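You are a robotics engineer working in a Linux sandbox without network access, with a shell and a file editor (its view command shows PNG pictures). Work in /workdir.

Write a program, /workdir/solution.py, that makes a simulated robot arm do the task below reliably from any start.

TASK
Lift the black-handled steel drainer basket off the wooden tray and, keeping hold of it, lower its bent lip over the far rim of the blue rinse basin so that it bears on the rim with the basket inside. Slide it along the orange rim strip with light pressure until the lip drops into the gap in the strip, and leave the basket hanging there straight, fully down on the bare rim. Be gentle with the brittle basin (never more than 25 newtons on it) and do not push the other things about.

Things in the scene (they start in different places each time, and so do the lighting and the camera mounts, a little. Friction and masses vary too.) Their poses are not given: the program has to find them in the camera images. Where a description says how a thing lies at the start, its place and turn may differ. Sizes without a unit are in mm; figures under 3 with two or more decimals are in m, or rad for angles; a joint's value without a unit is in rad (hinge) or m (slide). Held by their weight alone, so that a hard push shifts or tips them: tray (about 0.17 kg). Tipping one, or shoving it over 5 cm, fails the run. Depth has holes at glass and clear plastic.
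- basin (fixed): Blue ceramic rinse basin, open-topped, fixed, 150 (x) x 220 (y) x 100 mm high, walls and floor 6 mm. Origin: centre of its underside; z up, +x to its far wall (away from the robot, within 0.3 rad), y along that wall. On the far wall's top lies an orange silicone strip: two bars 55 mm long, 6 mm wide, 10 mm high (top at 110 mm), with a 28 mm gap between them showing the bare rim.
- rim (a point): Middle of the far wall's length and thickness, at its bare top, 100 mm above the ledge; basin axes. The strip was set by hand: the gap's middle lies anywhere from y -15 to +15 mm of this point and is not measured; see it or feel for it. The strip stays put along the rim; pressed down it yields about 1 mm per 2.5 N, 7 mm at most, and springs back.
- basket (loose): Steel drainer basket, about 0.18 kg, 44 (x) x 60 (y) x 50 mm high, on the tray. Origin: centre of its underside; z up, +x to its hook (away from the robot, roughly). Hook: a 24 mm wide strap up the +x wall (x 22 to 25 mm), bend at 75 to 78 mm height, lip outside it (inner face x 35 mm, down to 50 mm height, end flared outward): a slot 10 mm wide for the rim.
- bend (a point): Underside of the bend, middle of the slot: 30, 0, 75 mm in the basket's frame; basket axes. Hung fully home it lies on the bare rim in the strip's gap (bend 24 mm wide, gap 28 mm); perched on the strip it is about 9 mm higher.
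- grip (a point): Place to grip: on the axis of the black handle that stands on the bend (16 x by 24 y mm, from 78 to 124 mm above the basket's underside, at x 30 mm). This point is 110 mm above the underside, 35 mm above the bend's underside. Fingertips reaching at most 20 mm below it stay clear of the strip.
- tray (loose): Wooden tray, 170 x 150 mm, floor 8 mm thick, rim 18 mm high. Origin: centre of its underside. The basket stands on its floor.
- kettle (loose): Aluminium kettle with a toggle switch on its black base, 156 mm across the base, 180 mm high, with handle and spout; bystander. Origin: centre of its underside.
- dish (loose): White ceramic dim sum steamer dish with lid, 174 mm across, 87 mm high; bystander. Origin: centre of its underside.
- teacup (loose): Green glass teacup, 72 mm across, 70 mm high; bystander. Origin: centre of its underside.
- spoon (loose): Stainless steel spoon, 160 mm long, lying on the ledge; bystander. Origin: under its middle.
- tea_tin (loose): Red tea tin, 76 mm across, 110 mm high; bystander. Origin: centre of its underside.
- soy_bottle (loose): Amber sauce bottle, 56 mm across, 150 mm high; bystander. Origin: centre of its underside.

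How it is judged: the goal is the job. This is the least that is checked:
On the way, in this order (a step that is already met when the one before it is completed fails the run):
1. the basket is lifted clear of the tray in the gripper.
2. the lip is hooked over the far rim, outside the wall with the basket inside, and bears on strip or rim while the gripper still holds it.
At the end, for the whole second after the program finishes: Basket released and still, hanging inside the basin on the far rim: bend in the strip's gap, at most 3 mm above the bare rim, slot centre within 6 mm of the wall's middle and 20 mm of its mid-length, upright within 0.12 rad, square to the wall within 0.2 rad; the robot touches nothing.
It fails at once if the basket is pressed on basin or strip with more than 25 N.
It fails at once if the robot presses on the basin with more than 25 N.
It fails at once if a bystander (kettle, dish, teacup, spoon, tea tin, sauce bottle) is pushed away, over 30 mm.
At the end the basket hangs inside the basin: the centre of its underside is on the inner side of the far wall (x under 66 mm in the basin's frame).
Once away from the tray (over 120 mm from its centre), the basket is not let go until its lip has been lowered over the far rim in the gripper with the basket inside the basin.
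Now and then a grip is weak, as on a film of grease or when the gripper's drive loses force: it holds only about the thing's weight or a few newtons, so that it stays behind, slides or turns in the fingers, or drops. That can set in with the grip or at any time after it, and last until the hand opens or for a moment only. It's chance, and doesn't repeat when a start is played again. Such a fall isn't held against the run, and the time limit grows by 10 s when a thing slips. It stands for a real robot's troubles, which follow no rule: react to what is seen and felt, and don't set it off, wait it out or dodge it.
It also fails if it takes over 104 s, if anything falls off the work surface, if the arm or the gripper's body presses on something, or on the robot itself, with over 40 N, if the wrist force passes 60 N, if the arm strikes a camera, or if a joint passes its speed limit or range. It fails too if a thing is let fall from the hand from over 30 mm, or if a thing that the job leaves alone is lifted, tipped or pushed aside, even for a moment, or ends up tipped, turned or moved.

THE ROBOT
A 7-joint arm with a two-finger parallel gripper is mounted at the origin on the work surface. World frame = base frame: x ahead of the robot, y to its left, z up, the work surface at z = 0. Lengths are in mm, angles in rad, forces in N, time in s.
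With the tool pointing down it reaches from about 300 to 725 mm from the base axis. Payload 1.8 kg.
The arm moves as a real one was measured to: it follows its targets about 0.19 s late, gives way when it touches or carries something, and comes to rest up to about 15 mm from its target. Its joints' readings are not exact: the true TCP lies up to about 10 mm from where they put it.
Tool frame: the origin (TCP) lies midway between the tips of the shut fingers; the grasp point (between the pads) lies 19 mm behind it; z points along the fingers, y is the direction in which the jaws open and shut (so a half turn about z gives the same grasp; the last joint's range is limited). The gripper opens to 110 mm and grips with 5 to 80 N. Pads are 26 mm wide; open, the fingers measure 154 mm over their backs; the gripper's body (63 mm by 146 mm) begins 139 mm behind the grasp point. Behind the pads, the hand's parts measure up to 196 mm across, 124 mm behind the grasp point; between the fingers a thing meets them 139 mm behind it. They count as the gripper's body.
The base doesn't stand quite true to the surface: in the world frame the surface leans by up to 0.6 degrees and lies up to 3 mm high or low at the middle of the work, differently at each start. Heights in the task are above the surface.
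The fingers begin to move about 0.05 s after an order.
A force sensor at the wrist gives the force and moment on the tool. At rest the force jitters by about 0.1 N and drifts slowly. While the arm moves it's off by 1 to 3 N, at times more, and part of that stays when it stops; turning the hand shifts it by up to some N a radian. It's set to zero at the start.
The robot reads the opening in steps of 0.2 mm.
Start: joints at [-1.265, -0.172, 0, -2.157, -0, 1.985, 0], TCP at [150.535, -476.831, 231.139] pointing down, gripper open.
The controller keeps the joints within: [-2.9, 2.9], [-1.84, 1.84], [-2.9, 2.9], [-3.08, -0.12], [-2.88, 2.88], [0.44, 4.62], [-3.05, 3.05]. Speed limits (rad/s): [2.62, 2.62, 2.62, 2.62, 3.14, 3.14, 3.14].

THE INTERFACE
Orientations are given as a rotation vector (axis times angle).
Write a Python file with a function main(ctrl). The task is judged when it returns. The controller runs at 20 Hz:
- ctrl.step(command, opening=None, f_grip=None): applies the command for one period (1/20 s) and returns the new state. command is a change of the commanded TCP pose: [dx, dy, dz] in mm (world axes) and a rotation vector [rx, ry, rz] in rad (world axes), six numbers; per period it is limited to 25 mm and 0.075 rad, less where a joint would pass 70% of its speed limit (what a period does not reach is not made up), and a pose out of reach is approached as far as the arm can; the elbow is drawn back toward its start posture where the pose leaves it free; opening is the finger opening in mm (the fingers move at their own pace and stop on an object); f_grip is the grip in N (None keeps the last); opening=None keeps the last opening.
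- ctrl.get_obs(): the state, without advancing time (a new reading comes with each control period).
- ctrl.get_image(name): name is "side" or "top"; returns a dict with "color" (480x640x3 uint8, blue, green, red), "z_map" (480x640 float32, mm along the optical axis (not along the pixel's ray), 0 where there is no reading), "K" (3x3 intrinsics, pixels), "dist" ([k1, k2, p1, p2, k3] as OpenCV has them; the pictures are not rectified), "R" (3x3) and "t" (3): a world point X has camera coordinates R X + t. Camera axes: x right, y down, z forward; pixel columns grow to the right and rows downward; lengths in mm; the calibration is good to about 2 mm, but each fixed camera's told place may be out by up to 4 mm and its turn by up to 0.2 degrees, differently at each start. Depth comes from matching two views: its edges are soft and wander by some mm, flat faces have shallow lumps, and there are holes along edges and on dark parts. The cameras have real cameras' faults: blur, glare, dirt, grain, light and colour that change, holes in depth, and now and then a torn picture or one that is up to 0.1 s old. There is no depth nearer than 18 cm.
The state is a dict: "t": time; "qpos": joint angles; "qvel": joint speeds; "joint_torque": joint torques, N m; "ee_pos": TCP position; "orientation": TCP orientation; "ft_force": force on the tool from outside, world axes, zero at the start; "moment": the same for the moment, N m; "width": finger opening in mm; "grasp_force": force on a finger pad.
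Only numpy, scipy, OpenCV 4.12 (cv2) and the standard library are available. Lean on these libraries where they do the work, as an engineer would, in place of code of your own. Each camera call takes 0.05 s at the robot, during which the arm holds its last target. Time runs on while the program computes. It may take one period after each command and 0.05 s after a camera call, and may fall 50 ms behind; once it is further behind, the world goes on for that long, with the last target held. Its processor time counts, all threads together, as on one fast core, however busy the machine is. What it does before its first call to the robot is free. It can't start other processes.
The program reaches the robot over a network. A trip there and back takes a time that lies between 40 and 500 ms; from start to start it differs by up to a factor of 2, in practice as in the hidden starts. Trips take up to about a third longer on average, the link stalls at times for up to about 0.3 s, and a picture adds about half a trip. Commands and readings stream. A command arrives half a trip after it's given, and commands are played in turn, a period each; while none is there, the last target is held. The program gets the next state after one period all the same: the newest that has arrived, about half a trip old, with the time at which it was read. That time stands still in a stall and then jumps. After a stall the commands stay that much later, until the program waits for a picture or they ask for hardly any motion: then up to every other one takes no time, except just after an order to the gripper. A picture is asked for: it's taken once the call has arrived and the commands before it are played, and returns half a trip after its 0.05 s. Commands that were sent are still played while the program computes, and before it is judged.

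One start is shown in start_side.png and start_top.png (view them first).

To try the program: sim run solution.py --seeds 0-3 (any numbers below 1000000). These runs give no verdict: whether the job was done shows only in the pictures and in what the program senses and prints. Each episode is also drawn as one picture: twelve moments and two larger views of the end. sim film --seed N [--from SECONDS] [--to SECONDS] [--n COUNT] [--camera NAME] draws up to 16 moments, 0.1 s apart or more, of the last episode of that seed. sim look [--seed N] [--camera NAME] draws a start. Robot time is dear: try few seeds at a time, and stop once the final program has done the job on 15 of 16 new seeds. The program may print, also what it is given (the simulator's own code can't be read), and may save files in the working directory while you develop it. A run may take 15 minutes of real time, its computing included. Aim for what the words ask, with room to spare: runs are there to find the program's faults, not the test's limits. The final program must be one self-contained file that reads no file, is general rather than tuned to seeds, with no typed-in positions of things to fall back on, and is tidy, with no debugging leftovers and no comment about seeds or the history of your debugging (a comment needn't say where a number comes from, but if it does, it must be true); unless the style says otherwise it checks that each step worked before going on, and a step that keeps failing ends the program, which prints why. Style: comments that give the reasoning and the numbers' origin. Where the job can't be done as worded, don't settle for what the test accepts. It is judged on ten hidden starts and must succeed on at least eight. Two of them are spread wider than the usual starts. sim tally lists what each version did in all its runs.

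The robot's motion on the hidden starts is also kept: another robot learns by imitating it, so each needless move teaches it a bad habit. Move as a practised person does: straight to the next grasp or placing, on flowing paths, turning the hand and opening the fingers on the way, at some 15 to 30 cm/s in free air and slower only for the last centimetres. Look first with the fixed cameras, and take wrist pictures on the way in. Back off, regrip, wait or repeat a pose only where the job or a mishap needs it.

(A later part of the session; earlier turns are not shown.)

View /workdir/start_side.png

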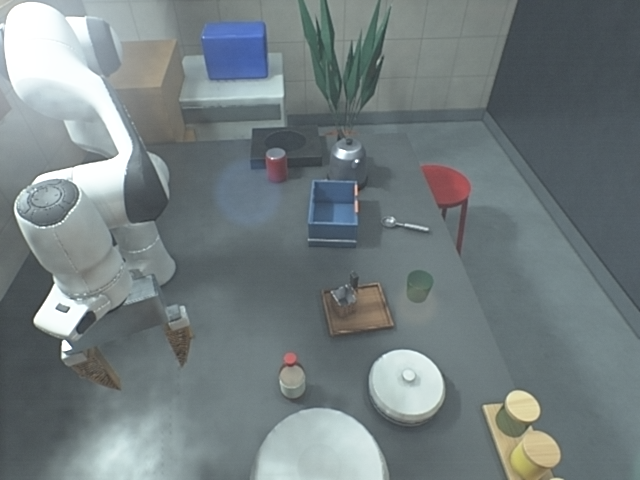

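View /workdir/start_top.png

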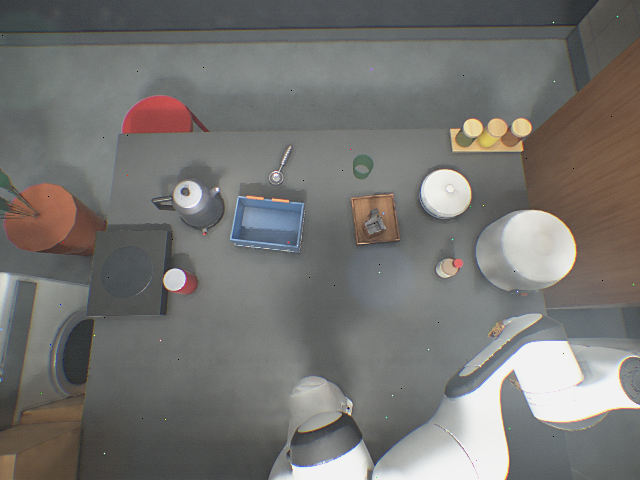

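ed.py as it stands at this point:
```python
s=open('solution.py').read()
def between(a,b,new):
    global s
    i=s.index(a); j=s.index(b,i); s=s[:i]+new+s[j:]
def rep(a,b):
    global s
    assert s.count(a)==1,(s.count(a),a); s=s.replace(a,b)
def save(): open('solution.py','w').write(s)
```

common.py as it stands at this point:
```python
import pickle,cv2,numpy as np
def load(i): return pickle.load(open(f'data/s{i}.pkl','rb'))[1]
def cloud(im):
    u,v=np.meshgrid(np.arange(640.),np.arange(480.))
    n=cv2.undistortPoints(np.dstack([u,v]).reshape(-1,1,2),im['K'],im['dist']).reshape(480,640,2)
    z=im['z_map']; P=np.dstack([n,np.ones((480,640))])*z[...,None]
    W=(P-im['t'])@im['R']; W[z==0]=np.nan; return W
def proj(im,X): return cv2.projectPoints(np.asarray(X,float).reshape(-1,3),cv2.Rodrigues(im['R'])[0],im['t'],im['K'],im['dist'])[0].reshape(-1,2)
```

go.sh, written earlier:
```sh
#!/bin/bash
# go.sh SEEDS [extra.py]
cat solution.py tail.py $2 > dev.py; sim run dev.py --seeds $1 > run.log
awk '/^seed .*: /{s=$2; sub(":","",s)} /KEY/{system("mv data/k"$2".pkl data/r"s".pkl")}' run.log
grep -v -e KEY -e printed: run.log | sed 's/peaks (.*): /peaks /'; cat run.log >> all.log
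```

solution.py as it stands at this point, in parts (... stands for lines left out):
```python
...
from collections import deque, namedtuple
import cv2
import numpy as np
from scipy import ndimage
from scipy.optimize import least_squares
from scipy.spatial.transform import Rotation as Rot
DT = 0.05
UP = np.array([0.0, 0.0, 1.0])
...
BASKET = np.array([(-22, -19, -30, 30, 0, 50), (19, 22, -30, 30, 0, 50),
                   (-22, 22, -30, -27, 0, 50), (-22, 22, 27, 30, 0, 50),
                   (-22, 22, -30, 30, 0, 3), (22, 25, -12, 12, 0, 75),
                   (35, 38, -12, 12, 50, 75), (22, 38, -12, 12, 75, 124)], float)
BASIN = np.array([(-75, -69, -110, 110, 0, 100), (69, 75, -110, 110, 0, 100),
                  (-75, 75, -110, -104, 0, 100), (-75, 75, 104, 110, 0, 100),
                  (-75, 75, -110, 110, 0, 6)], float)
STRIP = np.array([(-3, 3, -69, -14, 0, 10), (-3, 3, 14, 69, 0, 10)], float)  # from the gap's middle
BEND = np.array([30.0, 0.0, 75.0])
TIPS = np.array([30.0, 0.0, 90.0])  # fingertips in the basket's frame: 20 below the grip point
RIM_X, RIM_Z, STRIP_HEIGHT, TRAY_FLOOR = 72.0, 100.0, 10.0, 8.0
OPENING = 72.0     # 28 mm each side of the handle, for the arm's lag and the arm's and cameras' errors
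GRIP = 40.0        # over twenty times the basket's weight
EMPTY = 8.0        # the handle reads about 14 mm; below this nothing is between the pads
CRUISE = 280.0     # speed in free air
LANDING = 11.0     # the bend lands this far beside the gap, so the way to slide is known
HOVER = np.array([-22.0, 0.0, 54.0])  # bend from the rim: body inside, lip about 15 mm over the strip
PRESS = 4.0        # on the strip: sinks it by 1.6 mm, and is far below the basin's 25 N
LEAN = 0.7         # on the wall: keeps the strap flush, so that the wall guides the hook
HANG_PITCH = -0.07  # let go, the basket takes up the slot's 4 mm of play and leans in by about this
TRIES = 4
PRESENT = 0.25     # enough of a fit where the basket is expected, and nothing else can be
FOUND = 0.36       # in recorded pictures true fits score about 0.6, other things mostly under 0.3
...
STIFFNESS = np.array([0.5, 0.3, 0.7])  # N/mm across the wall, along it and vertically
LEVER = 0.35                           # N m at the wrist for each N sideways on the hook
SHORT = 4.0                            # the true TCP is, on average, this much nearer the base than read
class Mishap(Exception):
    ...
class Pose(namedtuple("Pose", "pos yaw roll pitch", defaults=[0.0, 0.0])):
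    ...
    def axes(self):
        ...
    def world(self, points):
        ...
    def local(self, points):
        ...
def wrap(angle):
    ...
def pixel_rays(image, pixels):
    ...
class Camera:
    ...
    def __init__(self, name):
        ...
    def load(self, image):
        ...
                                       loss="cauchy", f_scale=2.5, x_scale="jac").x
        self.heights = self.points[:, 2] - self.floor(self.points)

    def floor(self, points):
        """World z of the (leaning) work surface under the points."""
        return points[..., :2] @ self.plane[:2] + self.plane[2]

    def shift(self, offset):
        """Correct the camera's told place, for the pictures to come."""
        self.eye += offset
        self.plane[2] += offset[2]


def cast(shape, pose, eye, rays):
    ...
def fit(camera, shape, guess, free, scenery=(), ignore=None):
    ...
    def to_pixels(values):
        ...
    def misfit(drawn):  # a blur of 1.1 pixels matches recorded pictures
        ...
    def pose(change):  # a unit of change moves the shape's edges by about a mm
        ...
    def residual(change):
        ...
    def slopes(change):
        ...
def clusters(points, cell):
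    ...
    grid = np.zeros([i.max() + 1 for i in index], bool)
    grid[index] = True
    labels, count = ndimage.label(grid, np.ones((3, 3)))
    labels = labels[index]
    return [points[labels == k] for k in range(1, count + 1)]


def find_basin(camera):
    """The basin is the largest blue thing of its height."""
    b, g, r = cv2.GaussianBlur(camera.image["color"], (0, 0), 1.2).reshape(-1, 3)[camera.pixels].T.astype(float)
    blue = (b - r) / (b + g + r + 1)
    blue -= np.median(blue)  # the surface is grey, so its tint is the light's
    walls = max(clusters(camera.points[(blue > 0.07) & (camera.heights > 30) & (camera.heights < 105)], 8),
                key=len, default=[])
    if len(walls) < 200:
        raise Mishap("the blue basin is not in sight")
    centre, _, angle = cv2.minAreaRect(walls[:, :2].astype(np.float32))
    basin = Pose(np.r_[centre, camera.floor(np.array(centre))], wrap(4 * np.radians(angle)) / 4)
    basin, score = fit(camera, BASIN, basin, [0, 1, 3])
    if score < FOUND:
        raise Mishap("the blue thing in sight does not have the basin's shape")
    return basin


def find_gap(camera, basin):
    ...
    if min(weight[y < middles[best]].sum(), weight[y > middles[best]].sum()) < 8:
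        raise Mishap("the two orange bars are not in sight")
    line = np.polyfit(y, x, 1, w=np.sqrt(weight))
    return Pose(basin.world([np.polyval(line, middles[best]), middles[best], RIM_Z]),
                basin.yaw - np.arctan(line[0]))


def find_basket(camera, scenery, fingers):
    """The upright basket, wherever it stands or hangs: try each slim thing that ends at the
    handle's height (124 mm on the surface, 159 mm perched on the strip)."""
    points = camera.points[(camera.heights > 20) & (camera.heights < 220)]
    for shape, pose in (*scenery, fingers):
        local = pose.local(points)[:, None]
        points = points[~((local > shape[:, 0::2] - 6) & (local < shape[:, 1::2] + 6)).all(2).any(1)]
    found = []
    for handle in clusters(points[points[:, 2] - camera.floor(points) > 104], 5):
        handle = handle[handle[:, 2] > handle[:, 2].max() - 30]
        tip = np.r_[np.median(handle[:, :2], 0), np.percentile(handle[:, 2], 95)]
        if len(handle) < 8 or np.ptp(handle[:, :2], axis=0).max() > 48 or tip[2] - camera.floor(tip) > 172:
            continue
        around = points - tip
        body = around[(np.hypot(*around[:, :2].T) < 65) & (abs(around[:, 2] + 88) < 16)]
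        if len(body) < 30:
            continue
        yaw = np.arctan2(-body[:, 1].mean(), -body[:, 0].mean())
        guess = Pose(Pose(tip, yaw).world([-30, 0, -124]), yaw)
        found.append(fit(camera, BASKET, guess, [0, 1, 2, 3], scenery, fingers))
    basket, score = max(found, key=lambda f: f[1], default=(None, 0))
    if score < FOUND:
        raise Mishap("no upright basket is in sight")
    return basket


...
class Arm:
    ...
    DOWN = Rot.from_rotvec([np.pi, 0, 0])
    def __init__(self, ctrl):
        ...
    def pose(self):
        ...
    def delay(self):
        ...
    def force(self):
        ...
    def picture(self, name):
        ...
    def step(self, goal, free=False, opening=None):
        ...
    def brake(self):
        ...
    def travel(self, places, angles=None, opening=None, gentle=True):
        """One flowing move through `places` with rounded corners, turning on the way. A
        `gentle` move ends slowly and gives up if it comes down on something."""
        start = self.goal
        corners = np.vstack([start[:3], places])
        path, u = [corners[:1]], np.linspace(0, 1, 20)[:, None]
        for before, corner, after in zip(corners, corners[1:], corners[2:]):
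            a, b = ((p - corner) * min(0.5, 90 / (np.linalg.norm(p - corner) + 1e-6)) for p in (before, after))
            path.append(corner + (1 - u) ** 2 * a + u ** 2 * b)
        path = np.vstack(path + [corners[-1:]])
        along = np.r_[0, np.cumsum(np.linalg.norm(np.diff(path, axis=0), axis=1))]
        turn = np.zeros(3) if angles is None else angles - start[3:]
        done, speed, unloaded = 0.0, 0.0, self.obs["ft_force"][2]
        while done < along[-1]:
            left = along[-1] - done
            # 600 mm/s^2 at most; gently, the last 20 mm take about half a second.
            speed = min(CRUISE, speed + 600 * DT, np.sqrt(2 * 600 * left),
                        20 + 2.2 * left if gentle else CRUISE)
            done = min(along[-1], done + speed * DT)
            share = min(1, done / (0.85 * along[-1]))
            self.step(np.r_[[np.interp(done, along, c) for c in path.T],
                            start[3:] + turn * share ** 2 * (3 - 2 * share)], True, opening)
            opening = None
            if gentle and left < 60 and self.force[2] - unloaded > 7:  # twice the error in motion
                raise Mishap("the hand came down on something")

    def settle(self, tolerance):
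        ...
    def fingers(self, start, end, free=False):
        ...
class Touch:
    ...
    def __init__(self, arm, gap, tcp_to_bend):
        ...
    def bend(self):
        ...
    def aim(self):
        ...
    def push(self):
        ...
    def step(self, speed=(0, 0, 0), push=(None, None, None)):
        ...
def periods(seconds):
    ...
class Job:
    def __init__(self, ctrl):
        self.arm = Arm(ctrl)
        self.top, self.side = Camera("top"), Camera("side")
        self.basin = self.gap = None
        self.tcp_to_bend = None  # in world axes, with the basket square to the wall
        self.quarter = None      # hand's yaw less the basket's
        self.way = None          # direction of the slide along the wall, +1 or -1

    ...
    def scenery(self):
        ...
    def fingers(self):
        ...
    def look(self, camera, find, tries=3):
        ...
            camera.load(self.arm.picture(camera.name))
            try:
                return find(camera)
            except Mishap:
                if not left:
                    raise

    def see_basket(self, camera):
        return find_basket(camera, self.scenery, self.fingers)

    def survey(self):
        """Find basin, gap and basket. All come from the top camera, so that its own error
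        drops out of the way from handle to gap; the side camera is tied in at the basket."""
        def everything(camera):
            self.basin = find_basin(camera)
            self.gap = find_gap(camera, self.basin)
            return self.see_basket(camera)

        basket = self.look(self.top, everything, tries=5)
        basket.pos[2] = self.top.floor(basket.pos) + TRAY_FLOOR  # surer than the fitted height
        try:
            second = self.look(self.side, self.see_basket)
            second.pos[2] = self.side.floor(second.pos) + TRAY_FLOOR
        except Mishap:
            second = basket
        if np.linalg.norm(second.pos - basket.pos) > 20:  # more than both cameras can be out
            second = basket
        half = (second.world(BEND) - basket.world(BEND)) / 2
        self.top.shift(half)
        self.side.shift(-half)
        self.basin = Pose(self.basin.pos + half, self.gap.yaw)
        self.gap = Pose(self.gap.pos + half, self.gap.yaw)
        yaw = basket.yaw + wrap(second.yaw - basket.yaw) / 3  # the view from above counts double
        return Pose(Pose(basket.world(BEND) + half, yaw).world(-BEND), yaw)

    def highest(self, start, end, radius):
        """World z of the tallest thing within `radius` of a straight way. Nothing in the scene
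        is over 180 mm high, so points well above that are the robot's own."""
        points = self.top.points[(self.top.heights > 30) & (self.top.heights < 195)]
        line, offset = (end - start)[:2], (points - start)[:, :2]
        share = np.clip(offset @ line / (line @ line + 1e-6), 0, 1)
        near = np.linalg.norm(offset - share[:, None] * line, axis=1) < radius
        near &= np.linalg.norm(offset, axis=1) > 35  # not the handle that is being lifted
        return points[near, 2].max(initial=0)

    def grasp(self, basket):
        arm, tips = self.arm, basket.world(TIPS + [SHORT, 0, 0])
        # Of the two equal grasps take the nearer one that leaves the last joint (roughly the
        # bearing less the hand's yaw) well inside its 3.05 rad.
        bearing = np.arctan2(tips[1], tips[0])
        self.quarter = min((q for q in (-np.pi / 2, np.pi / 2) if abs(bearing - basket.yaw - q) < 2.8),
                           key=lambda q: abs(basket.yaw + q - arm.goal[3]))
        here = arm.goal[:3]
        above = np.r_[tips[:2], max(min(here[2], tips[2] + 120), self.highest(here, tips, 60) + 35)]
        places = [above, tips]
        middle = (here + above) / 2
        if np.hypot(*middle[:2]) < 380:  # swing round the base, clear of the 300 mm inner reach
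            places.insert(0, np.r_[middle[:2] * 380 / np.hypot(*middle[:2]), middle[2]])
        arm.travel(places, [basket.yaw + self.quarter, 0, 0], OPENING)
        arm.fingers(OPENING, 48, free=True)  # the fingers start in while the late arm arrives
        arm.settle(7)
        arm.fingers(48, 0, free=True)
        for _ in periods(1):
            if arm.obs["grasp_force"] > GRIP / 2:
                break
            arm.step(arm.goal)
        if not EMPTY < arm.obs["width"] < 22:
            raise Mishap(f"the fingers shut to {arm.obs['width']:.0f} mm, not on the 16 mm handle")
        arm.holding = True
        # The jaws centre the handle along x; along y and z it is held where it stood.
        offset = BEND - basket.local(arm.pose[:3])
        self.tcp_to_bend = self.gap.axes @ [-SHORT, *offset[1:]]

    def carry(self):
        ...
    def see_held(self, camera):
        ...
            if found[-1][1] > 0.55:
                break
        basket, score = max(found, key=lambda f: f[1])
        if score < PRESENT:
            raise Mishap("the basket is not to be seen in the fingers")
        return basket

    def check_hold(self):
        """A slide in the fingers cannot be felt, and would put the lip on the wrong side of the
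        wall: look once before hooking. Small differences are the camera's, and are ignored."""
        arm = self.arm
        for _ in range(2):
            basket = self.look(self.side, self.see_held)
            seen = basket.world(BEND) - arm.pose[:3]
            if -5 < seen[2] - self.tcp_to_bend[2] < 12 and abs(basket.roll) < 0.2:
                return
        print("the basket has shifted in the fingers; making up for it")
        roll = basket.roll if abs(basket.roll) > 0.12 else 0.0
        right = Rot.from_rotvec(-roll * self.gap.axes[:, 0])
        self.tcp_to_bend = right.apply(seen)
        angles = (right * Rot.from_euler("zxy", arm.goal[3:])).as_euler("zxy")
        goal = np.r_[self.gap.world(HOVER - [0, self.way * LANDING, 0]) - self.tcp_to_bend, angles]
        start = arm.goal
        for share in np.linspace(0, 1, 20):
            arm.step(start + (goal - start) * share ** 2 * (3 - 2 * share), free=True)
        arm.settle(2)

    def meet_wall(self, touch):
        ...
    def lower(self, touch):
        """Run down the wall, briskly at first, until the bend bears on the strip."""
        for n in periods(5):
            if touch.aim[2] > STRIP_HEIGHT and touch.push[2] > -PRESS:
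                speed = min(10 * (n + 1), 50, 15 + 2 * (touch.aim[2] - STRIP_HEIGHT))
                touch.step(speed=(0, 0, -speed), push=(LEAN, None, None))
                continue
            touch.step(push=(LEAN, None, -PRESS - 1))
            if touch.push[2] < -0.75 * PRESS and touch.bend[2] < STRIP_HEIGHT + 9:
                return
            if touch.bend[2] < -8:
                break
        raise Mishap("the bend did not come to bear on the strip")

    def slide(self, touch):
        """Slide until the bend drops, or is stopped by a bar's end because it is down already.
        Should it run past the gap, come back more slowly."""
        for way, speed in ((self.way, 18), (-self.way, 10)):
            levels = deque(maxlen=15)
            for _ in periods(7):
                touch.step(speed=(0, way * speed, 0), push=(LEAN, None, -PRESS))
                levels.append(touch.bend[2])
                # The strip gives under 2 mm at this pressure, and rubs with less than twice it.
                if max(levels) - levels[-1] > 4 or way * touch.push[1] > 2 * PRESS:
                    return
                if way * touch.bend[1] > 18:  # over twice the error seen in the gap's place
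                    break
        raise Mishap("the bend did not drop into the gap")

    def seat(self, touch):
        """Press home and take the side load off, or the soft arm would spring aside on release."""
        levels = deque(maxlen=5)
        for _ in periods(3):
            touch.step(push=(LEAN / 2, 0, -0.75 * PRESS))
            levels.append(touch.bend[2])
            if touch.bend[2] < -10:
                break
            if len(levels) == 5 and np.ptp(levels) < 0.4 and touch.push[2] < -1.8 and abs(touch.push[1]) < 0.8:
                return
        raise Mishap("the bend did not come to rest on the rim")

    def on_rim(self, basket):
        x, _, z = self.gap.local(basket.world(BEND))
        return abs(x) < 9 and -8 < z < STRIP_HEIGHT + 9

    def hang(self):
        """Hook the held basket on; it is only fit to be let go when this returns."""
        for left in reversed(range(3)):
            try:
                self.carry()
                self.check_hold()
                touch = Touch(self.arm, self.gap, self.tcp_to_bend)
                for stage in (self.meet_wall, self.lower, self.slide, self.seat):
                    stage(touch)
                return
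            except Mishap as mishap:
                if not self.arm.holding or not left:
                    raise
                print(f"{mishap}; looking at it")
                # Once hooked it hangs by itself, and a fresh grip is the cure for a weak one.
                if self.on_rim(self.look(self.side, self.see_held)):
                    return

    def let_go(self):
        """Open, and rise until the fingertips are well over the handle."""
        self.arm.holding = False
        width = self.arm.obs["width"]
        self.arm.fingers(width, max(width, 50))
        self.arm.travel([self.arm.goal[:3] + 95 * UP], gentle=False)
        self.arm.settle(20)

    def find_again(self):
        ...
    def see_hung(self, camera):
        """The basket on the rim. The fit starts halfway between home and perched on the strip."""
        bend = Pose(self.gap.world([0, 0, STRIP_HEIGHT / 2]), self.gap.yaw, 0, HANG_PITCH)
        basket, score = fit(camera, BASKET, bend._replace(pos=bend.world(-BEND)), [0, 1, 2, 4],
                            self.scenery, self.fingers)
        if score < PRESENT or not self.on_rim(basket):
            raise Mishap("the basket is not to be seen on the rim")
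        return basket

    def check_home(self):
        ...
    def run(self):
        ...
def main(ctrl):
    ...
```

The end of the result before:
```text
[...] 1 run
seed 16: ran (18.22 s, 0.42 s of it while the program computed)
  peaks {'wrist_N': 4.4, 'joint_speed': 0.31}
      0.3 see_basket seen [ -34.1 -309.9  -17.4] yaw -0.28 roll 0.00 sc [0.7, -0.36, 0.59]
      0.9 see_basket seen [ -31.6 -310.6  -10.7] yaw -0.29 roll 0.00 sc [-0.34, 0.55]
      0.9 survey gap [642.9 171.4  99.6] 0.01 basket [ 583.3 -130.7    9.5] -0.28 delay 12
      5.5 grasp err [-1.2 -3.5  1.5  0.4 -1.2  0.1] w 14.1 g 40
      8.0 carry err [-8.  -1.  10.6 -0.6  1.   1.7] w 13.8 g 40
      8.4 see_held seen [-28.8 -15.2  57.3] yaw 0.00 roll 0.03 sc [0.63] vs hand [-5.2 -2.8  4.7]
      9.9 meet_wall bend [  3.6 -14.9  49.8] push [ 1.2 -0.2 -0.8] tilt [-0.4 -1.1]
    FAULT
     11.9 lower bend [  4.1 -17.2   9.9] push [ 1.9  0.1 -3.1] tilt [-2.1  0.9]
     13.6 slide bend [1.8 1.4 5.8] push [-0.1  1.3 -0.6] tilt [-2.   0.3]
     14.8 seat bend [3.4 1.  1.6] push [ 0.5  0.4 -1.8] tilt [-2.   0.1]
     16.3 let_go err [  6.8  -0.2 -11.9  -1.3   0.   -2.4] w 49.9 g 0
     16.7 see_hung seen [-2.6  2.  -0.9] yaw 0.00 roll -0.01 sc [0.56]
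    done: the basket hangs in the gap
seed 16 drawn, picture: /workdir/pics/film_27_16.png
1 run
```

```bash
cd /workdir; sim film --seed 15 --from 9.7 --to 11.3 --n 12 --camera side
```

View /workdir/pics/film_25_14.png

```text
picture: /workdir/pics/part_0_15.png
```

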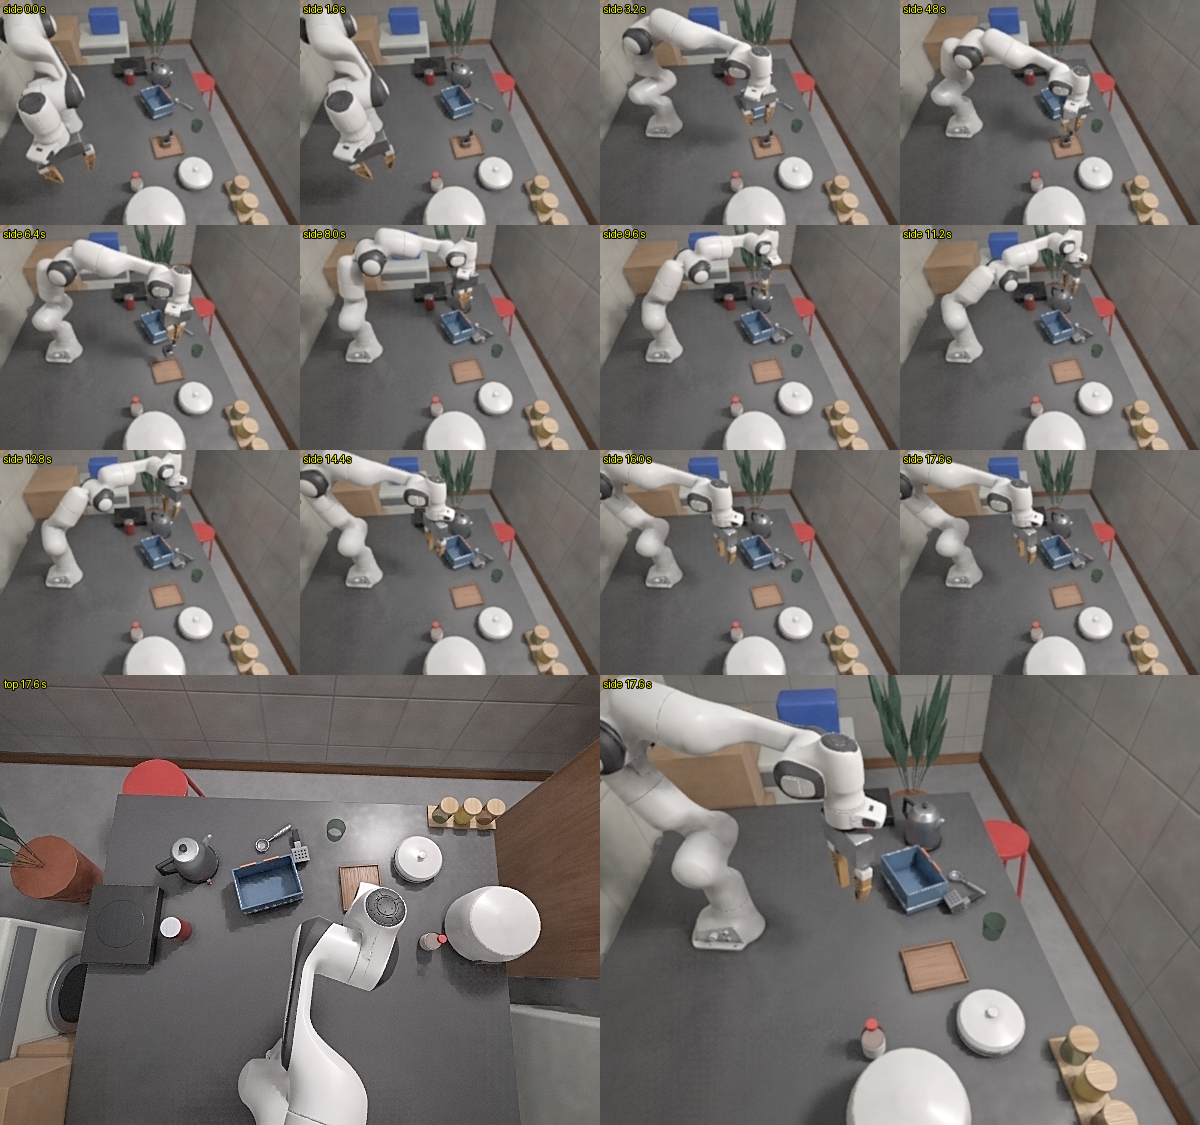

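```bash
cd /workdir; cat > e6.py <<'E'
from ed import *
rep('''def find_basket(camera, scenery, fingers):
    """The upright basket, wherever it stands or hangs: try each slim thing that ends at the
    handle's height (124 mm on the surface, 159 mm perched on the strip)."""''','''def find_basket(camera, scenery, fingers, plausible):
    """The upright basket: try each slim thing in a `plausible` place that ends at the handle's
    height (124 mm on the surface, 159 mm perched on the strip)."""''')
rep("        if len(body) < 30:\n","        if len(body) < 30 or not plausible(tip):\n")
between("    b, g, r = cv2.GaussianBlur(camera","    walls = max",'''    blue = camera.blueness()
''')
rep('''    def shift(self''','''    def blueness(self):
        """For each point; negative on wood. The surface is grey, so its tint is the light's."""
        b, g, r = cv2.GaussianBlur(self.image["color"], (0, 0), 1.2).reshape(-1, 3)[self.pixels].T.astype(float)
        blue = (b - r) / (b + g + r + 1)
        return blue - np.median(blue)

    def shift(self''')
between("    def see_basket","        half = ",'''    def see_basket(self, camera):
        """A lost basket cannot be where a tall thing stood before, which rules out the kettle's
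        spout and the bottle's neck."""
        return find_basket(camera, self.scenery, self.fingers, lambda tip: count_near(self.tall, tip, 40) < 5)

    def survey(self):
        """Find basin, gap and basket. All come from the top camera, so that its own error
        drops out of the way from handle to gap. Both cameras are then moved to meet halfway
        at the basket, which averages their errors."""
        def from_top(camera):
            self.basin = find_basin(camera)
            self.gap = find_gap(camera, self.basin)
            wood = camera.points[(camera.blueness() < -0.05) & (camera.heights < 22)]
            return find_basket(camera, self.scenery, self.fingers, lambda tip: count_near(wood, tip, 100) > 400)

        def from_side(camera):
            pose, score = fit(camera, BASKET, basket, [0, 1, 2, 3], self.scenery)
            if score < FOUND:
                raise Mishap("the basket is hidden from the side")
            pose.pos[2] = camera.floor(pose.pos) + TRAY_FLOOR
            return pose

        basket = self.look(self.top, from_top, tries=5)
        basket.pos[2] = self.top.floor(basket.pos) + TRAY_FLOOR  # surer than the fitted height
        tall = self.top.points[(self.top.heights > 120) & (self.top.heights < TALLEST)]
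        self.tall = tall[np.hypot(*(tall - basket.pos)[:, :2].T) > 70]
        try:
            second = self.look(self.side, from_side)
        except Mishap:
            second = basket
''')
rep('''def find_basin(''','''def count_near(points, place, radius):
    return np.sum(np.hypot(*(points - place)[:, :2].T) < radius)


def find_basin(''')
rep('''        self.tcp_to_bend = None  #''','''        self.tall = None         # points of the bystanders that are as high as the handle
        self.tcp_to_bend = None  #''')
rep('''straight way. Nothing in the scene
        is over 180 mm high, so points well above that are the robot's own."""''','''straight way."""''')
rep("heights < 195)","heights < TALLEST)")
rep("\nOPENING =","TALLEST = 195.0  # the kettle is 180 mm high; points well above that are the robot's own\n\nOPENING =")
rep('''        done, speed, unloaded''','''        # A big turn slows the move: the hand turns at 1 rad/s at most (the controller allows 1.5).
        cruise = min(CRUISE, 0.85 * along[-1] / (1.5 * abs(turn[0]) + 1e-6))
        done, speed, unloaded''')
rep("speed = min(CRUISE, speed +","speed = min(cruise, speed +")
rep("if gentle else CRUISE)","if gentle else cruise)")
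rep('''            if arm.obs["grasp_force"] > GRIP / 2:''','''            if arm.obs["width"] < (20 if arm.obs["grasp_force"] > 2 else EMPTY):''')
rep('''        for _ in range(2):
            basket = self.look(self.side, self.see_held)
''','''        for _ in range(2):
            basket = self.look_at_held()
            if basket is None:
                return
''')
rep('''    def check_hold(self''','''    def look_at_held(self):
        try:
            return self.look(self.side, self.see_held)
        except Mishap as mishap:  # the fingers' opening says that it is there
            print(f"{mishap}; going on by touch")
            return None

    def check_hold(self''')
between("                # Once hooked it hangs","    def let_go",'''                basket = self.look_at_held()
                if basket is not None:
                    # Once hooked it hangs by itself, and is better taken afresh. With the lip
                    # inside the wall, or standing on it, the bend is 15 mm in or 25 mm up at least.
                    x, _, z = self.gap.local(basket.world(BEND))
                    if abs(x) < 9 and -8 < z < STRIP_HEIGHT + 9:
                        return

''')
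between("    def on_rim","    def hang","")
rep("or not self.on_rim(basket):","or np.linalg.norm(basket.world(BEND) - bend.pos) > 35:")
rep('''        for n in periods(5):
            if touch.aim[2] >''','''        for n in periods(4):
            if touch.aim[2] >''')
save()
E
python3 e6.py
f(){ cat > f.py <<E
def FAULT(tag,n,k,J):
    if tag=='$2' and n==$3: print('FAULT'); return dict(opening=$5,f_grip=40)
    if tag=='$2' and n==$4: return dict(opening=0,f_grip=40)
    return k
E
./go.sh $1 f.py; }
f 17 slide 1 999 17; f 18 carry 25 26 21; f 14 carry 24 28 22
```

```text
seed 17: ran (23.3 s, 0.3 s of it while the program computed)
  peaks {'wrist_N': 4.88, 'joint_speed': 0.3}
      0.7 survey gap [ 588.9 -143.6  100.8] 0.02 basket [488.7 203.1  11.9] -0.30 delay 10
      5.8 grasp err [ 0.8 -1.1  1.2 -0.  -0.1 -0.2] w 14.1 g 38
      8.4 carry err [-9.1 -2.9 15.1 -1.  -0.7  2. ] w 14.1 g 40
      8.8 see_held seen [-27.6  16.5  56.9] yaw 0.00 roll -0.00 sc [0.76] vs hand [-3.5  7.7  3.2]
     10.2 meet_wall bend [ 2.3  9.6 50.4] push [ 0.9 -0.1 -0.6] tilt [-0.4  0. ]
     12.0 lower bend [ 2.9  9.1 10.9] push [ 1.7 -0.2 -3. ] tilt [0.2 2. ]
    FAULT
     19.8 slide bend [  2.7  18.3 -17.2] push [ 1.   0.6 -2. ] tilt [1.2 1.5]
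    the bend did not drop into the gap; looking at it
     20.2 see_held seen [1.9 2.6 1.1] yaw 0.00 roll 0.03 sc [0.74] vs hand [ -2.1 -20.9  19.9]
     21.6 let_go err [  2.7   1.2 -15.8   0.4   0.4  -2. ] w 49.9 g 0
     21.9 see_hung seen [-2.7  3.5  1.1] yaw 0.00 roll 0.02 sc [0.71]
    done: the basket hangs in the gap
seed 17 drawn, picture: /workdir/pics/film_28_17.png
1 run
seed 18: ran (21.47 s, 0.35 s of it while the program computed)
  peaks {'wrist_N': 5.58, 'joint_speed': 0.31}
      1.0 survey gap [616.  221.2 102.1] -0.16 basket [501.2 -97.3   9.1] 0.24 delay 13
      5.9 grasp err [-0.4 -0.3 -0.2  0.  -0.3  0.1] w 15.8 g 4
    FAULT
      8.5 carry err [-9.3 -0.7 28.   0.1  1.5  0.7] w 13.8 g 40
      9.2 see_held seen [-29.7 -20.9  43. ] yaw 0.00 roll 0.06 sc [0.61] vs hand [-3.5 -6.  -7.8]
      9.6 see_held seen [-29.5 -21.3  38.6] yaw 0.00 roll 0.08 sc [0.57] vs hand [ -3.5  -6.5 -11.4]
    the basket has shifted in the fingers; making up for it
     13.3 meet_wall bend [ -1.3 -18.4  57. ] push [ 0.9  0.  -0.2] tilt [-2.4 -0.8]
     15.9 lower bend [  0.1 -17.2  12.9] push [ 1.3  0.2 -3.1] tilt [-3.1  1.6]
     17.4 slide bend [-3.1 -3.3  7.7] push [-0.1 -0.1 -0.2] tilt [-2.9  0.9]
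     18.0 seat bend [-1.6 -2.   4.5] push [ 0.5  0.6 -2.5] tilt [-3.   0.9]
     19.6 let_go err [  9.6   2.7 -15.7  -1.4   0.1  -2.2] w 49.9 g 0
     20.0 see_hung seen [-0.2  0.4  2.5] yaw 0.00 roll 0.01 sc [0.46]
    done: the basket hangs in the gap
seed 18 drawn, picture: /workdir/pics/film_29_18.png
1 run
seed 14: ran (12.77 s, 0.18 s of it while the program computed)
  peaks {'wrist_N': 4.18, 'joint_speed': 0.25}
      0.8 survey gap [645.5 146.  103.1] 0.32 basket [ 588.3 -215.2   12.5] 0.19 delay 11
      5.1 grasp err [-0.4 -3.4  0.8 -0.3 -1.2  0.6] w 15.8 g 5
    FAULT
      7.0 carry err [  4.  -75.5   6.2   0.8   0.6  -1.2] w 0.5 g 0
    the basket slipped out of the fingers; looking for the basket
      7.4 see_basket []
      7.8 see_basket []
     10.6 see_basket []
     11.0 see_basket []
     11.4 see_basket []
    stopped: no upright basket is in sight
seed 14 drawn, picture: /workdir/pics/film_30_14.png
1 run
```

```bash
cd /workdir; cat > e7.py <<'E'
from ed import *
rep('''        for way, speed in ((self.way, 18), (-self.way, 10)):
            levels = deque(maxlen=15)
''','''        level = touch.bend[2]
        for way, speed in ((self.way, 18), (-self.way, 10)):
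''')
rep('''                levels.append(touch.bend[2])
                # The strip''','''                # The strip''')
rep("max(levels) - levels[-1] > 4 or","level - touch.bend[2] > 4.5 or")
rep('''            if touch.bend[2] < -10:
''','''            if touch.bend[2] < -10:  # below the rim: the fingers are sliding down the handle
''')
rep('''            if touch.bend[2] < -8:
''','''            if touch.bend[2] < -8:  # below the rim: it was missed, or the grip gives way
''')
save()
E
python3 e7.py
cat > f.py <<'E'
_s=Job.slide; _n=[0]
def _slide(self,t):
    _n[0]+=1
    if _n[0]>1: _s(self,t)
Job.slide=_slide
E
./go.sh 19 f.py
cat > v6.py <<'E'
from common import *
import solution as S,glob
for f in sorted(glob.glob('data/r*.pkl')):
    L,IM,g=pickle.load(open(f,'rb')); c=S.Camera('top'); c.load(IM[0][2]); B=S.find_basin(c); G=S.find_gap(c,B)
    tip=[r for r in L if r[0]=='carry'][0][2][:3]; bl=c.blueness()
    near=(np.hypot(*(c.points-tip)[:,:2].T)<100)&(c.heights<22)&(bl<-.05)
    l=B.local(c.points); w=(abs(l[:,0])<80)&(abs(l[:,1])<115)&(c.heights>30)
    px=proj(c.image,G.world([[0,y,8] for y in(-60,-40,-20,20,40,60)])).round().astype(int); col=c.image['color'][px[:,1],px[:,0]].astype(int)
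    print(f,near.sum(),'wood %.2f blue %.2f'%(np.median(bl[near]),np.median(bl[w])),'orange',col[:,2]-col[:,0],'reach',int(np.hypot(*G.pos[:2])),int(np.hypot(*tip[:2])), 'q7 %.2f'%max(abs(r[1]['qpos'][6]) for r in L))
E
python3 v6.py; sed -n 1,62p solution.py; sed -n '/^class Job/,$p' solution.py
```

```text
seed 19: ran (26.11 s, 0.25 s of it while the program computed)
  peaks {'wrist_N': 5.55, 'joint_speed': 0.27}
      0.6 survey gap [588.   60.9 101.6] -0.16 basket [ 490.8 -224.1    7.6] -0.05 delay 9
      4.6 grasp err [-0.6 -0.6  1.7 -0.1 -0.2  0.2] w 13.8 g 40
      7.0 carry err [-4.1 -7.4  6.3 -0.  -0.5  1.4] w 13.8 g 40
      7.3 see_held seen [-21.8 -19.7  56.5] yaw 0.00 roll 0.03 sc [0.58] vs hand [ 0.5 -1.8  4.4]
      9.0 meet_wall bend [  3.1 -16.6  48.5] push [1.  0.  0.1] tilt [-0.2 -0.6]
     10.8 lower bend [  3.2 -16.3   8.6] push [ 2.   0.1 -3.1] tilt [-0.8  1.3]
     10.8 slide bend [  3.2 -16.3   8.6] push [ 2.   0.1 -3.1] tilt [-0.8  1.3]
     11.1 seat bend [  3.2 -16.3   8.2] push [ 2.2  0.1 -4.2] tilt [-0.9  1.2]
     12.5 let_go err [ 3.8 -1.3 -9.9 -1.3 -0.5 -2.4] w 49.9 g 0
     12.8 see_hung seen [  0.2 -16.4   7.6] yaw 0.00 roll 0.02 sc [0.59]
     13.1 see_hung seen [  1.  -16.    7.8] yaw 0.00 roll -0.01 sc [0.58]
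     13.3 see_hung seen [ -0.7 -16.4   7.9] yaw 0.00 roll 0.01 sc [0.54]
     13.6 see_hung seen [ -0.1 -17.2   8.8] yaw 0.00 roll 0.00 sc [0.6]
     13.8 see_hung seen [ -0.9 -17.8   9.9] yaw 0.00 roll 0.01 sc [0.6]
    the basket is not down in the gap; taking it again
     16.1 grasp err [-0.4  0.2  1.1  0.1  0.1  0.1] w 16.8 g 4
     17.6 carry err [-4.4 -0.7  5.5  1.8 -0.2  1.8] w 14.1 g 40
     17.9 see_held seen [-23.8 -10.4  51.7] yaw 0.00 roll -0.01 sc [0.6] vs hand [0.8 1.8 0.1]
     19.6 meet_wall bend [  2.4 -12.1  47.1] push [ 1.   0.1 -0.1] tilt [ 0.2 -0.7]
     21.0 lower bend [  3.  -11.6  10. ] push [ 1.8  0.1 -3.2] tilt [0.2 1.5]
     22.4 slide bend [1.6 3.2 5.4] push [-0.2  2.9 -0.5] tilt [0.3 0.8]
     23.0 seat bend [2.7 2.9 1.9] push [ 0.4  0.5 -1.8] tilt [0.3 0.8]
     24.4 let_go err [  5.9   0.8 -12.6   0.4   0.4  -2.2] w 49.9 g 0
     24.6 see_hung seen [-0.7  2.2  0.8] yaw 0.00 roll 0.03 sc [0.57]
    done: the basket hangs in the gap
seed 19 drawn, picture: /workdir/pics/film_31_19.png
1 run
data/r0.pkl 1624 wood -0.16 blue 0.13 orange [144 141 145 140 140 138] reach 594 611 q7 1.94
data/r1.pkl 1541 wood -0.18 blue 0.12 orange [ 87  95 111 105  92  89] reach 591 507 q7 1.71
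data/r10.pkl 1370 wood -0.19 blue 0.15 orange [134 137 134 136 132 136] reach 657 574 q7 1.48
"""Hang the drainer basket on the far rim of the rinse basin, in the strip's gap.

The fixed cameras (about 3 mm a pixel) and the arm (true TCP up to 10 mm off) are good
enough for the grasp, but not for a slot and a gap that each leave 2 mm of play. So the
last part is done by touch: the strap is brought against the inside of the far wall, which
puts the rim under the slot; the bend is lowered onto the strip beside the gap; and it is
slid along under light pressure until it drops.

The jaws shut along the basket's x axis. The basket's weight hangs off-centre along that
axis, so it is carried by the pads' faces and cannot swing the basket in the fingers.

Units are mm, rad, N and s. Sizes of things are those of the task description.
"""
from collections import deque, namedtuple

import cv2
import numpy as np
from scipy import ndimage
from scipy.optimize import least_squares
from scipy.spatial.transform import Rotation as Rot

DT = 0.05
UP = np.array([0.0, 0.0, 1.0])

# Shapes, as boxes (x0, x1, y0, y1, z0, z1). The basket's walls are taken as thick as its strap.
BASKET = np.array([(-22, -19, -30, 30, 0, 50), (19, 22, -30, 30, 0, 50),
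                   (-22, 22, -30, -27, 0, 50), (-22, 22, 27, 30, 0, 50),
                   (-22, 22, -30, 30, 0, 3), (22, 25, -12, 12, 0, 75),
                   (35, 38, -12, 12, 50, 75), (22, 38, -12, 12, 75, 124)], float)
BASIN = np.array([(-75, -69, -110, 110, 0, 100), (69, 75, -110, 110, 0, 100),
                  (-75, 75, -110, -104, 0, 100), (-75, 75, 104, 110, 0, 100),
                  (-75, 75, -110, 110, 0, 6)], float)
STRIP = np.array([(-3, 3, -69, -14, 0, 10), (-3, 3, 14, 69, 0, 10)], float)  # from the gap's middle
BEND = np.array([30.0, 0.0, 75.0])
TIPS = np.array([30.0, 0.0, 90.0])  # fingertips in the basket's frame: 20 below the grip point
RIM_X, RIM_Z, STRIP_HEIGHT, TRAY_FLOOR = 72.0, 100.0, 10.0, 8.0
TALLEST = 195.0  # the kettle is 180 mm high; points well above that are the robot's own

OPENING = 72.0     # 28 mm each side of the handle, for the arm's lag and the arm's and cameras' errors
GRIP = 40.0        # over twenty times the basket's weight
EMPTY = 8.0        # the handle reads about 14 mm; below this nothing is between the pads
CRUISE = 280.0     # speed in free air
LANDING = 11.0     # the bend lands this far beside the gap, so the way to slide is known
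HOVER = np.array([-22.0, 0.0, 54.0])  # bend from the rim: body inside, lip about 15 mm over the strip
PRESS = 4.0        # on the strip: sinks it by 1.6 mm, and is far below the basin's 25 N
LEAN = 0.7         # on the wall: keeps the strap flush, so that the wall guides the hook
HANG_PITCH = -0.07  # let go, the basket takes up the slot's 4 mm of play and leans in by about this
TRIES = 4
PRESENT = 0.25     # enough of a fit where the basket is expected, and nothing else can be
FOUND = 0.36       # in recorded pictures true fits score about 0.6, other things mostly under 0.3

# Measured on this arm by pressing the basket on the basin, and rounded.
STIFFNESS = np.array([0.5, 0.3, 0.7])  # N/mm across the wall, along it and vertically
LEVER = 0.35                           # N m at the wrist for each N sideways on the hook
SHORT = 4.0                            # the true TCP is, on average, this much nearer the base than read


class Mishap(Exception):
    """A step did not work; the message says why."""


class Pose(namedtuple("Pose", "pos yaw roll pitch", defaults=[0.0, 0.0])):
class Job:
    def __init__(self, ctrl):
        self.arm = Arm(ctrl)
        self.top, self.side = Camera("top"), Camera("side")
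        self.basin = self.gap = None
        self.tall = None         # points of the bystanders that are as high as the handle
        self.tcp_to_bend = None  # in world axes, with the basket square to the wall
        self.quarter = None      # hand's yaw less the basket's
        self.way = None          # direction of the slide along the wall, +1 or -1

    @property
    def scenery(self):
        return (BASIN, self.basin), (STRIP, self.gap)

    @property
    def fingers(self):
        """Oversize boxes round the tapering fingers, for leaving them out of a fit."""
        tip, pose = self.arm.obs["width"] / 2 + 18, self.arm.pose
        boxes = np.array([(-22, 22, -tip, tip, -8, 20), (-22, 22, -tip - 35, tip + 35, 20, 120)])
        return boxes, Pose(pose[:3], pose[3])

    def look(self, camera, find, tries=3):
        """Glare and holes in depth change from picture to picture, so a miss earns another."""
        for left in reversed(range(tries)):
            camera.load(self.arm.picture(camera.name))
            try:
                return find(camera)
            except Mishap:
                if not left:
                    raise

    def see_basket(self, camera):
        """A lost basket cannot be where a tall thing stood before, which rules out the kettle's
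        spout and the bottle's neck."""
        return find_basket(camera, self.scenery, self.fingers, lambda tip: count_near(self.tall, tip, 40) < 5)

    def survey(self):
        """Find basin, gap and basket. All come from the top camera, so that its own error
        drops out of the way from handle to gap. Both cameras are then moved to meet halfway
        at the basket, which averages their errors."""
        def from_top(camera):
            self.basin = find_basin(camera)
            self.gap = find_gap(camera, self.basin)
            wood = camera.points[(camera.blueness() < -0.05) & (camera.heights < 22)]
            return find_basket(camera, self.scenery, self.fingers, lambda tip: count_near(wood, tip, 100) > 400)

        def from_side(camera):
            pose, score = fit(camera, BASKET, basket, [0, 1, 2, 3], self.scenery)
            if score < FOUND:
                raise Mishap("the basket is hidden from the side")
            pose.pos[2] = camera.floor(pose.pos) + TRAY_FLOOR
            return pose

        basket = self.look(self.top, from_top, tries=5)
        basket.pos[2] = self.top.floor(basket.pos) + TRAY_FLOOR  # surer than the fitted height
        tall = self.top.points[(self.top.heights > 120) & (self.top.heights < TALLEST)]
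        self.tall = tall[np.hypot(*(tall - basket.pos)[:, :2].T) > 70]
        try:
            second = self.look(self.side, from_side)
        except Mishap:
            second = basket
        half = (second.world(BEND) - basket.world(BEND)) / 2
        self.top.shift(half)
        self.side.shift(-half)
        self.basin = Pose(self.basin.pos + half, self.gap.yaw)
        self.gap = Pose(self.gap.pos + half, self.gap.yaw)
        yaw = basket.yaw + wrap(second.yaw - basket.yaw) / 3  # the view from above counts double
        return Pose(Pose(basket.world(BEND) + half, yaw).world(-BEND), yaw)

    def highest(self, start, end, radius):
        """World z of the tallest thing within `radius` of a straight way."""
        points = self.top.points[(self.top.heights > 30) & (self.top.heights < TALLEST)]
        line, offset = (end - start)[:2], (points - start)[:, :2]
        share = np.clip(offset @ line / (line @ line + 1e-6), 0, 1)
        near = np.linalg.norm(offset - share[:, None] * line, axis=1) < radius
        near &= np.linalg.norm(offset, axis=1) > 35  # not the handle that is being lifted
        return points[near, 2].max(initial=0)

    def grasp(self, basket):
        arm, tips = self.arm, basket.world(TIPS + [SHORT, 0, 0])
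        # Of the two equal grasps take the nearer one that leaves the last joint (roughly the
        # bearing less the hand's yaw) well inside its 3.05 rad.
        bearing = np.arctan2(tips[1], tips[0])
        self.quarter = min((q for q in (-np.pi / 2, np.pi / 2) if abs(bearing - basket.yaw - q) < 2.8),
                           key=lambda q: abs(basket.yaw + q - arm.goal[3]))
        here = arm.goal[:3]
        above = np.r_[tips[:2], max(min(here[2], tips[2] + 120), self.highest(here, tips, 60) + 35)]
        places = [above, tips]
        middle = (here + above) / 2
        if np.hypot(*middle[:2]) < 380:  # swing round the base, clear of the 300 mm inner reach
            places.insert(0, np.r_[middle[:2] * 380 / np.hypot(*middle[:2]), middle[2]])
        arm.travel(places, [basket.yaw + self.quarter, 0, 0], OPENING)
        arm.fingers(OPENING, 48, free=True)  # the fingers start in while the late arm arrives
        arm.settle(7)
        arm.fingers(48, 0, free=True)
        for _ in periods(1):
            if arm.obs["width"] < (20 if arm.obs["grasp_force"] > 2 else EMPTY):
                break
            arm.step(arm.goal)
        if not EMPTY < arm.obs["width"] < 22:
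            raise Mishap(f"the fingers shut to {arm.obs['width']:.0f} mm, not on the 16 mm handle")
        arm.holding = True
        # The jaws centre the handle along x; along y and z it is held where it stood.
        offset = BEND - basket.local(arm.pose[:3])
        self.tcp_to_bend = self.gap.axes @ [-SHORT, *offset[1:]]

    def carry(self):
        """Lift, cross and dip into the basin in one arc, on the near side of the gap."""
        arm, here = self.arm, self.arm.goal[:3]
        self.way = -1 if self.gap.local(here)[1] > 0 else 1
        hover = self.gap.world(HOVER - [0, self.way * LANDING, 0]) - self.tcp_to_bend
        # 35 mm to spare under the basket: that is as far as it can slide and still be held.
        level = max(self.highest(here, hover, 60), self.gap.pos[2] + STRIP_HEIGHT) - STRIP_HEIGHT + 35 + TIPS[2]
        arm.travel([np.r_[here[:2], level], np.r_[hover[:2], level], hover],
                   [self.gap.yaw + self.quarter, 0, 0])

    def see_held(self, camera):
        """The basket in the fingers, allowing for its having slid down or up in them."""
        bend = Pose(self.arm.pose[:3] + self.tcp_to_bend, self.gap.yaw)
        found = []
        for slid in (0, 15, 30, -15):
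            guess = Pose(bend.world(-BEND - slid * UP), bend.yaw)
            found.append(fit(camera, BASKET, guess, [0, 1, 2, 4], self.scenery, self.fingers))
            if found[-1][1] > 0.55:
                break
        basket, score = max(found, key=lambda f: f[1])
        if score < PRESENT:
            raise Mishap("the basket is not to be seen in the fingers")
        return basket

    def look_at_held(self):
        try:
            return self.look(self.side, self.see_held)
        except Mishap as mishap:  # the fingers' opening says that it is there
            print(f"{mishap}; going on by touch")
            return None

    def check_hold(self):
        """A slide in the fingers cannot be felt, and would put the lip on the wrong side of the
        wall: look once before hooking. Small differences are the camera's, and are ignored."""
        arm = self.arm
        for _ in range(2):
            basket = self.look_at_held()
            if basket is None:
                return
            seen = basket.world(BEND) - arm.pose[:3]
            if -5 < seen[2] - self.tcp_to_bend[2] < 12 and abs(basket.roll) < 0.2:
                return
        print("the basket has shifted in the fingers; making up for it")
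        roll = basket.roll if abs(basket.roll) > 0.12 else 0.0
        right = Rot.from_rotvec(-roll * self.gap.axes[:, 0])
        self.tcp_to_bend = right.apply(seen)
        angles = (right * Rot.from_euler("zxy", arm.goal[3:])).as_euler("zxy")
        goal = np.r_[self.gap.world(HOVER - [0, self.way * LANDING, 0]) - self.tcp_to_bend, angles]
        start = arm.goal
        for share in np.linspace(0, 1, 20):
            arm.step(start + (goal - start) * share ** 2 * (3 - 2 * share), free=True)
        arm.settle(2)

    def meet_wall(self, touch):
        """Go outward until the strap touches the wall: the rim is then under the slot."""
        for n in periods(3):
            touch.step(speed=(min(8 * (n + 1), 35 if touch.aim[0] < -6 else 18), 0, 0))
            if n < 4:  # these readings are from before the arm set off
                touch.zero = self.arm.force
            elif touch.push[0] > LEAN:
                return
        raise Mishap("the basket did not meet the far wall")

    def lower(self, touch):
        """Run down the wall, briskly at first, until the bend bears on the strip."""
        for n in periods(4):
            if touch.aim[2] > STRIP_HEIGHT and touch.push[2] > -PRESS:
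                speed = min(10 * (n + 1), 50, 15 + 2 * (touch.aim[2] - STRIP_HEIGHT))
                touch.step(speed=(0, 0, -speed), push=(LEAN, None, None))
                continue
            touch.step(push=(LEAN, None, -PRESS - 1))
            if touch.push[2] < -0.75 * PRESS and touch.bend[2] < STRIP_HEIGHT + 9:
                return
            if touch.bend[2] < -8:  # below the rim: it was missed, or the grip gives way
                break
        raise Mishap("the bend did not come to bear on the strip")

    def slide(self, touch):
        """Slide until the bend drops, or is stopped by a bar's end because it is down already.
        Should it run past the gap, come back more slowly."""
        level = touch.bend[2]
        for way, speed in ((self.way, 18), (-self.way, 10)):
            for _ in periods(7):
                touch.step(speed=(0, way * speed, 0), push=(LEAN, None, -PRESS))
                # The strip gives under 2 mm at this pressure, and rubs with less than twice it.
                if level - touch.bend[2] > 4.5 or way * touch.push[1] > 2 * PRESS:
                    return
                if way * touch.bend[1] > 18:  # over twice the error seen in the gap's place
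                    break
        raise Mishap("the bend did not drop into the gap")

    def seat(self, touch):
        """Press home and take the side load off, or the soft arm would spring aside on release."""
        levels = deque(maxlen=5)
        for _ in periods(3):
            touch.step(push=(LEAN / 2, 0, -0.75 * PRESS))
            levels.append(touch.bend[2])
            if touch.bend[2] < -10:  # below the rim: the fingers are sliding down the handle
                break
            if len(levels) == 5 and np.ptp(levels) < 0.4 and touch.push[2] < -1.8 and abs(touch.push[1]) < 0.8:
                return
        raise Mishap("the bend did not come to rest on the rim")

    def hang(self):
        """Hook the held basket on; it is only fit to be let go when this returns."""
        for left in reversed(range(3)):
            try:
                self.carry()
                self.check_hold()
                touch = Touch(self.arm, self.gap, self.tcp_to_bend)
                for stage in (self.meet_wall, self.lower, self.slide, self.seat):
                    stage(touch)
                return
            except Mishap as mishap:
                if not self.arm.holding or not left:
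                    raise
                print(f"{mishap}; looking at it")
                basket = self.look_at_held()
                if basket is not None:
                    # Once hooked it hangs by itself, and is better taken afresh. With the lip
                    # inside the wall, or standing on it, the bend is 15 mm in or 25 mm up at least.
                    x, _, z = self.gap.local(basket.world(BEND))
                    if abs(x) < 9 and -8 < z < STRIP_HEIGHT + 9:
                        return

    def let_go(self):
        """Open, and rise until the fingertips are well over the handle."""
        self.arm.holding = False
        width = self.arm.obs["width"]
        self.arm.fingers(width, max(width, 50))
        self.arm.travel([self.arm.goal[:3] + 95 * UP], gentle=False)
        self.arm.settle(20)

    def find_again(self):
        """Find a basket that was lost. The basin's wall can hide it from the side; only then
        does the arm swing out of the top camera's way."""
        try:
            return self.look(self.side, self.see_basket, tries=2)
        except Mishap:
            x, y = self.arm.goal[:2]
            bearing = np.arctan2(y, x) - 0.8
            self.arm.travel([[400 * np.cos(bearing), 400 * np.sin(bearing), 260]], gentle=False)
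            self.arm.settle(20)
            return self.look(self.top, self.see_basket)

    def see_hung(self, camera):
        """The basket on the rim. The fit starts halfway between home and perched on the strip."""
        bend = Pose(self.gap.world([0, 0, STRIP_HEIGHT / 2]), self.gap.yaw, 0, HANG_PITCH)
        basket, score = fit(camera, BASKET, bend._replace(pos=bend.world(-BEND)), [0, 1, 2, 4],
                            self.scenery, self.fingers)
        if score < PRESENT or np.linalg.norm(basket.world(BEND) - bend.pos) > 35:
            raise Mishap("the basket is not to be seen on the rim")
        return basket

    def check_home(self):
        """Returns None if the basket is home, else its pose. Perched on the strip it hangs 9 mm
        higher. One picture settles a clear case; a doubtful one takes the median of five."""
        seen = []
        for limit in (3.5, -np.inf, -np.inf, -np.inf, 5):
            basket = self.look(self.side, self.see_hung)
            seen.append([basket.world(BEND)[2] - self.side.floor(self.gap.pos) - RIM_Z, basket.roll])
            height, roll = np.median(seen, 0)
            if height < limit and abs(roll) < 0.12:
                return None
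        return basket

    def run(self):
        arm, basket = self.arm, self.survey()
        for _ in range(TRIES):
            try:
                self.grasp(basket)
                self.hang()
                self.let_go()
                basket = self.check_home()
                if basket is None:
                    return
                print("the basket is not down in the gap; taking it again")
            except Mishap as mishap:
                if arm.holding:  # it may not be let go until it is hooked on
                    raise
                print(f"{mishap}; looking for the basket")
                if arm.goal[2] < self.gap.pos[2] + 80:
                    self.let_go()
                basket = self.find_again()
        raise Mishap(f"the basket is not in the gap after {TRIES} tries")


def main(ctrl):
    cv2.setNumThreads(1)
    try:
        Job(ctrl).run()
        print("done: the basket hangs in the gap")
    except Mishap as mishap:
        print(f"stopped: {mishap}")
Traceback (most recent call last):
  File "/workdir/v6.py", line 4, in <module>
    L,IM,g=pickle.load(open(f,'rb')); c=S.Camera('top'); c.load(IM[0][2]); B=S.find_basin(c); G=S.find_gap(c,B)
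                                                                             ~~~~~~~~~~~~^^^
  File "/workdir/solution.py", line 216, in find_basin
    raise Mishap("the blue thing in sight does not have the basin's shape")
solution.Mishap: the blue thing in sight does not have the basin's shape
```

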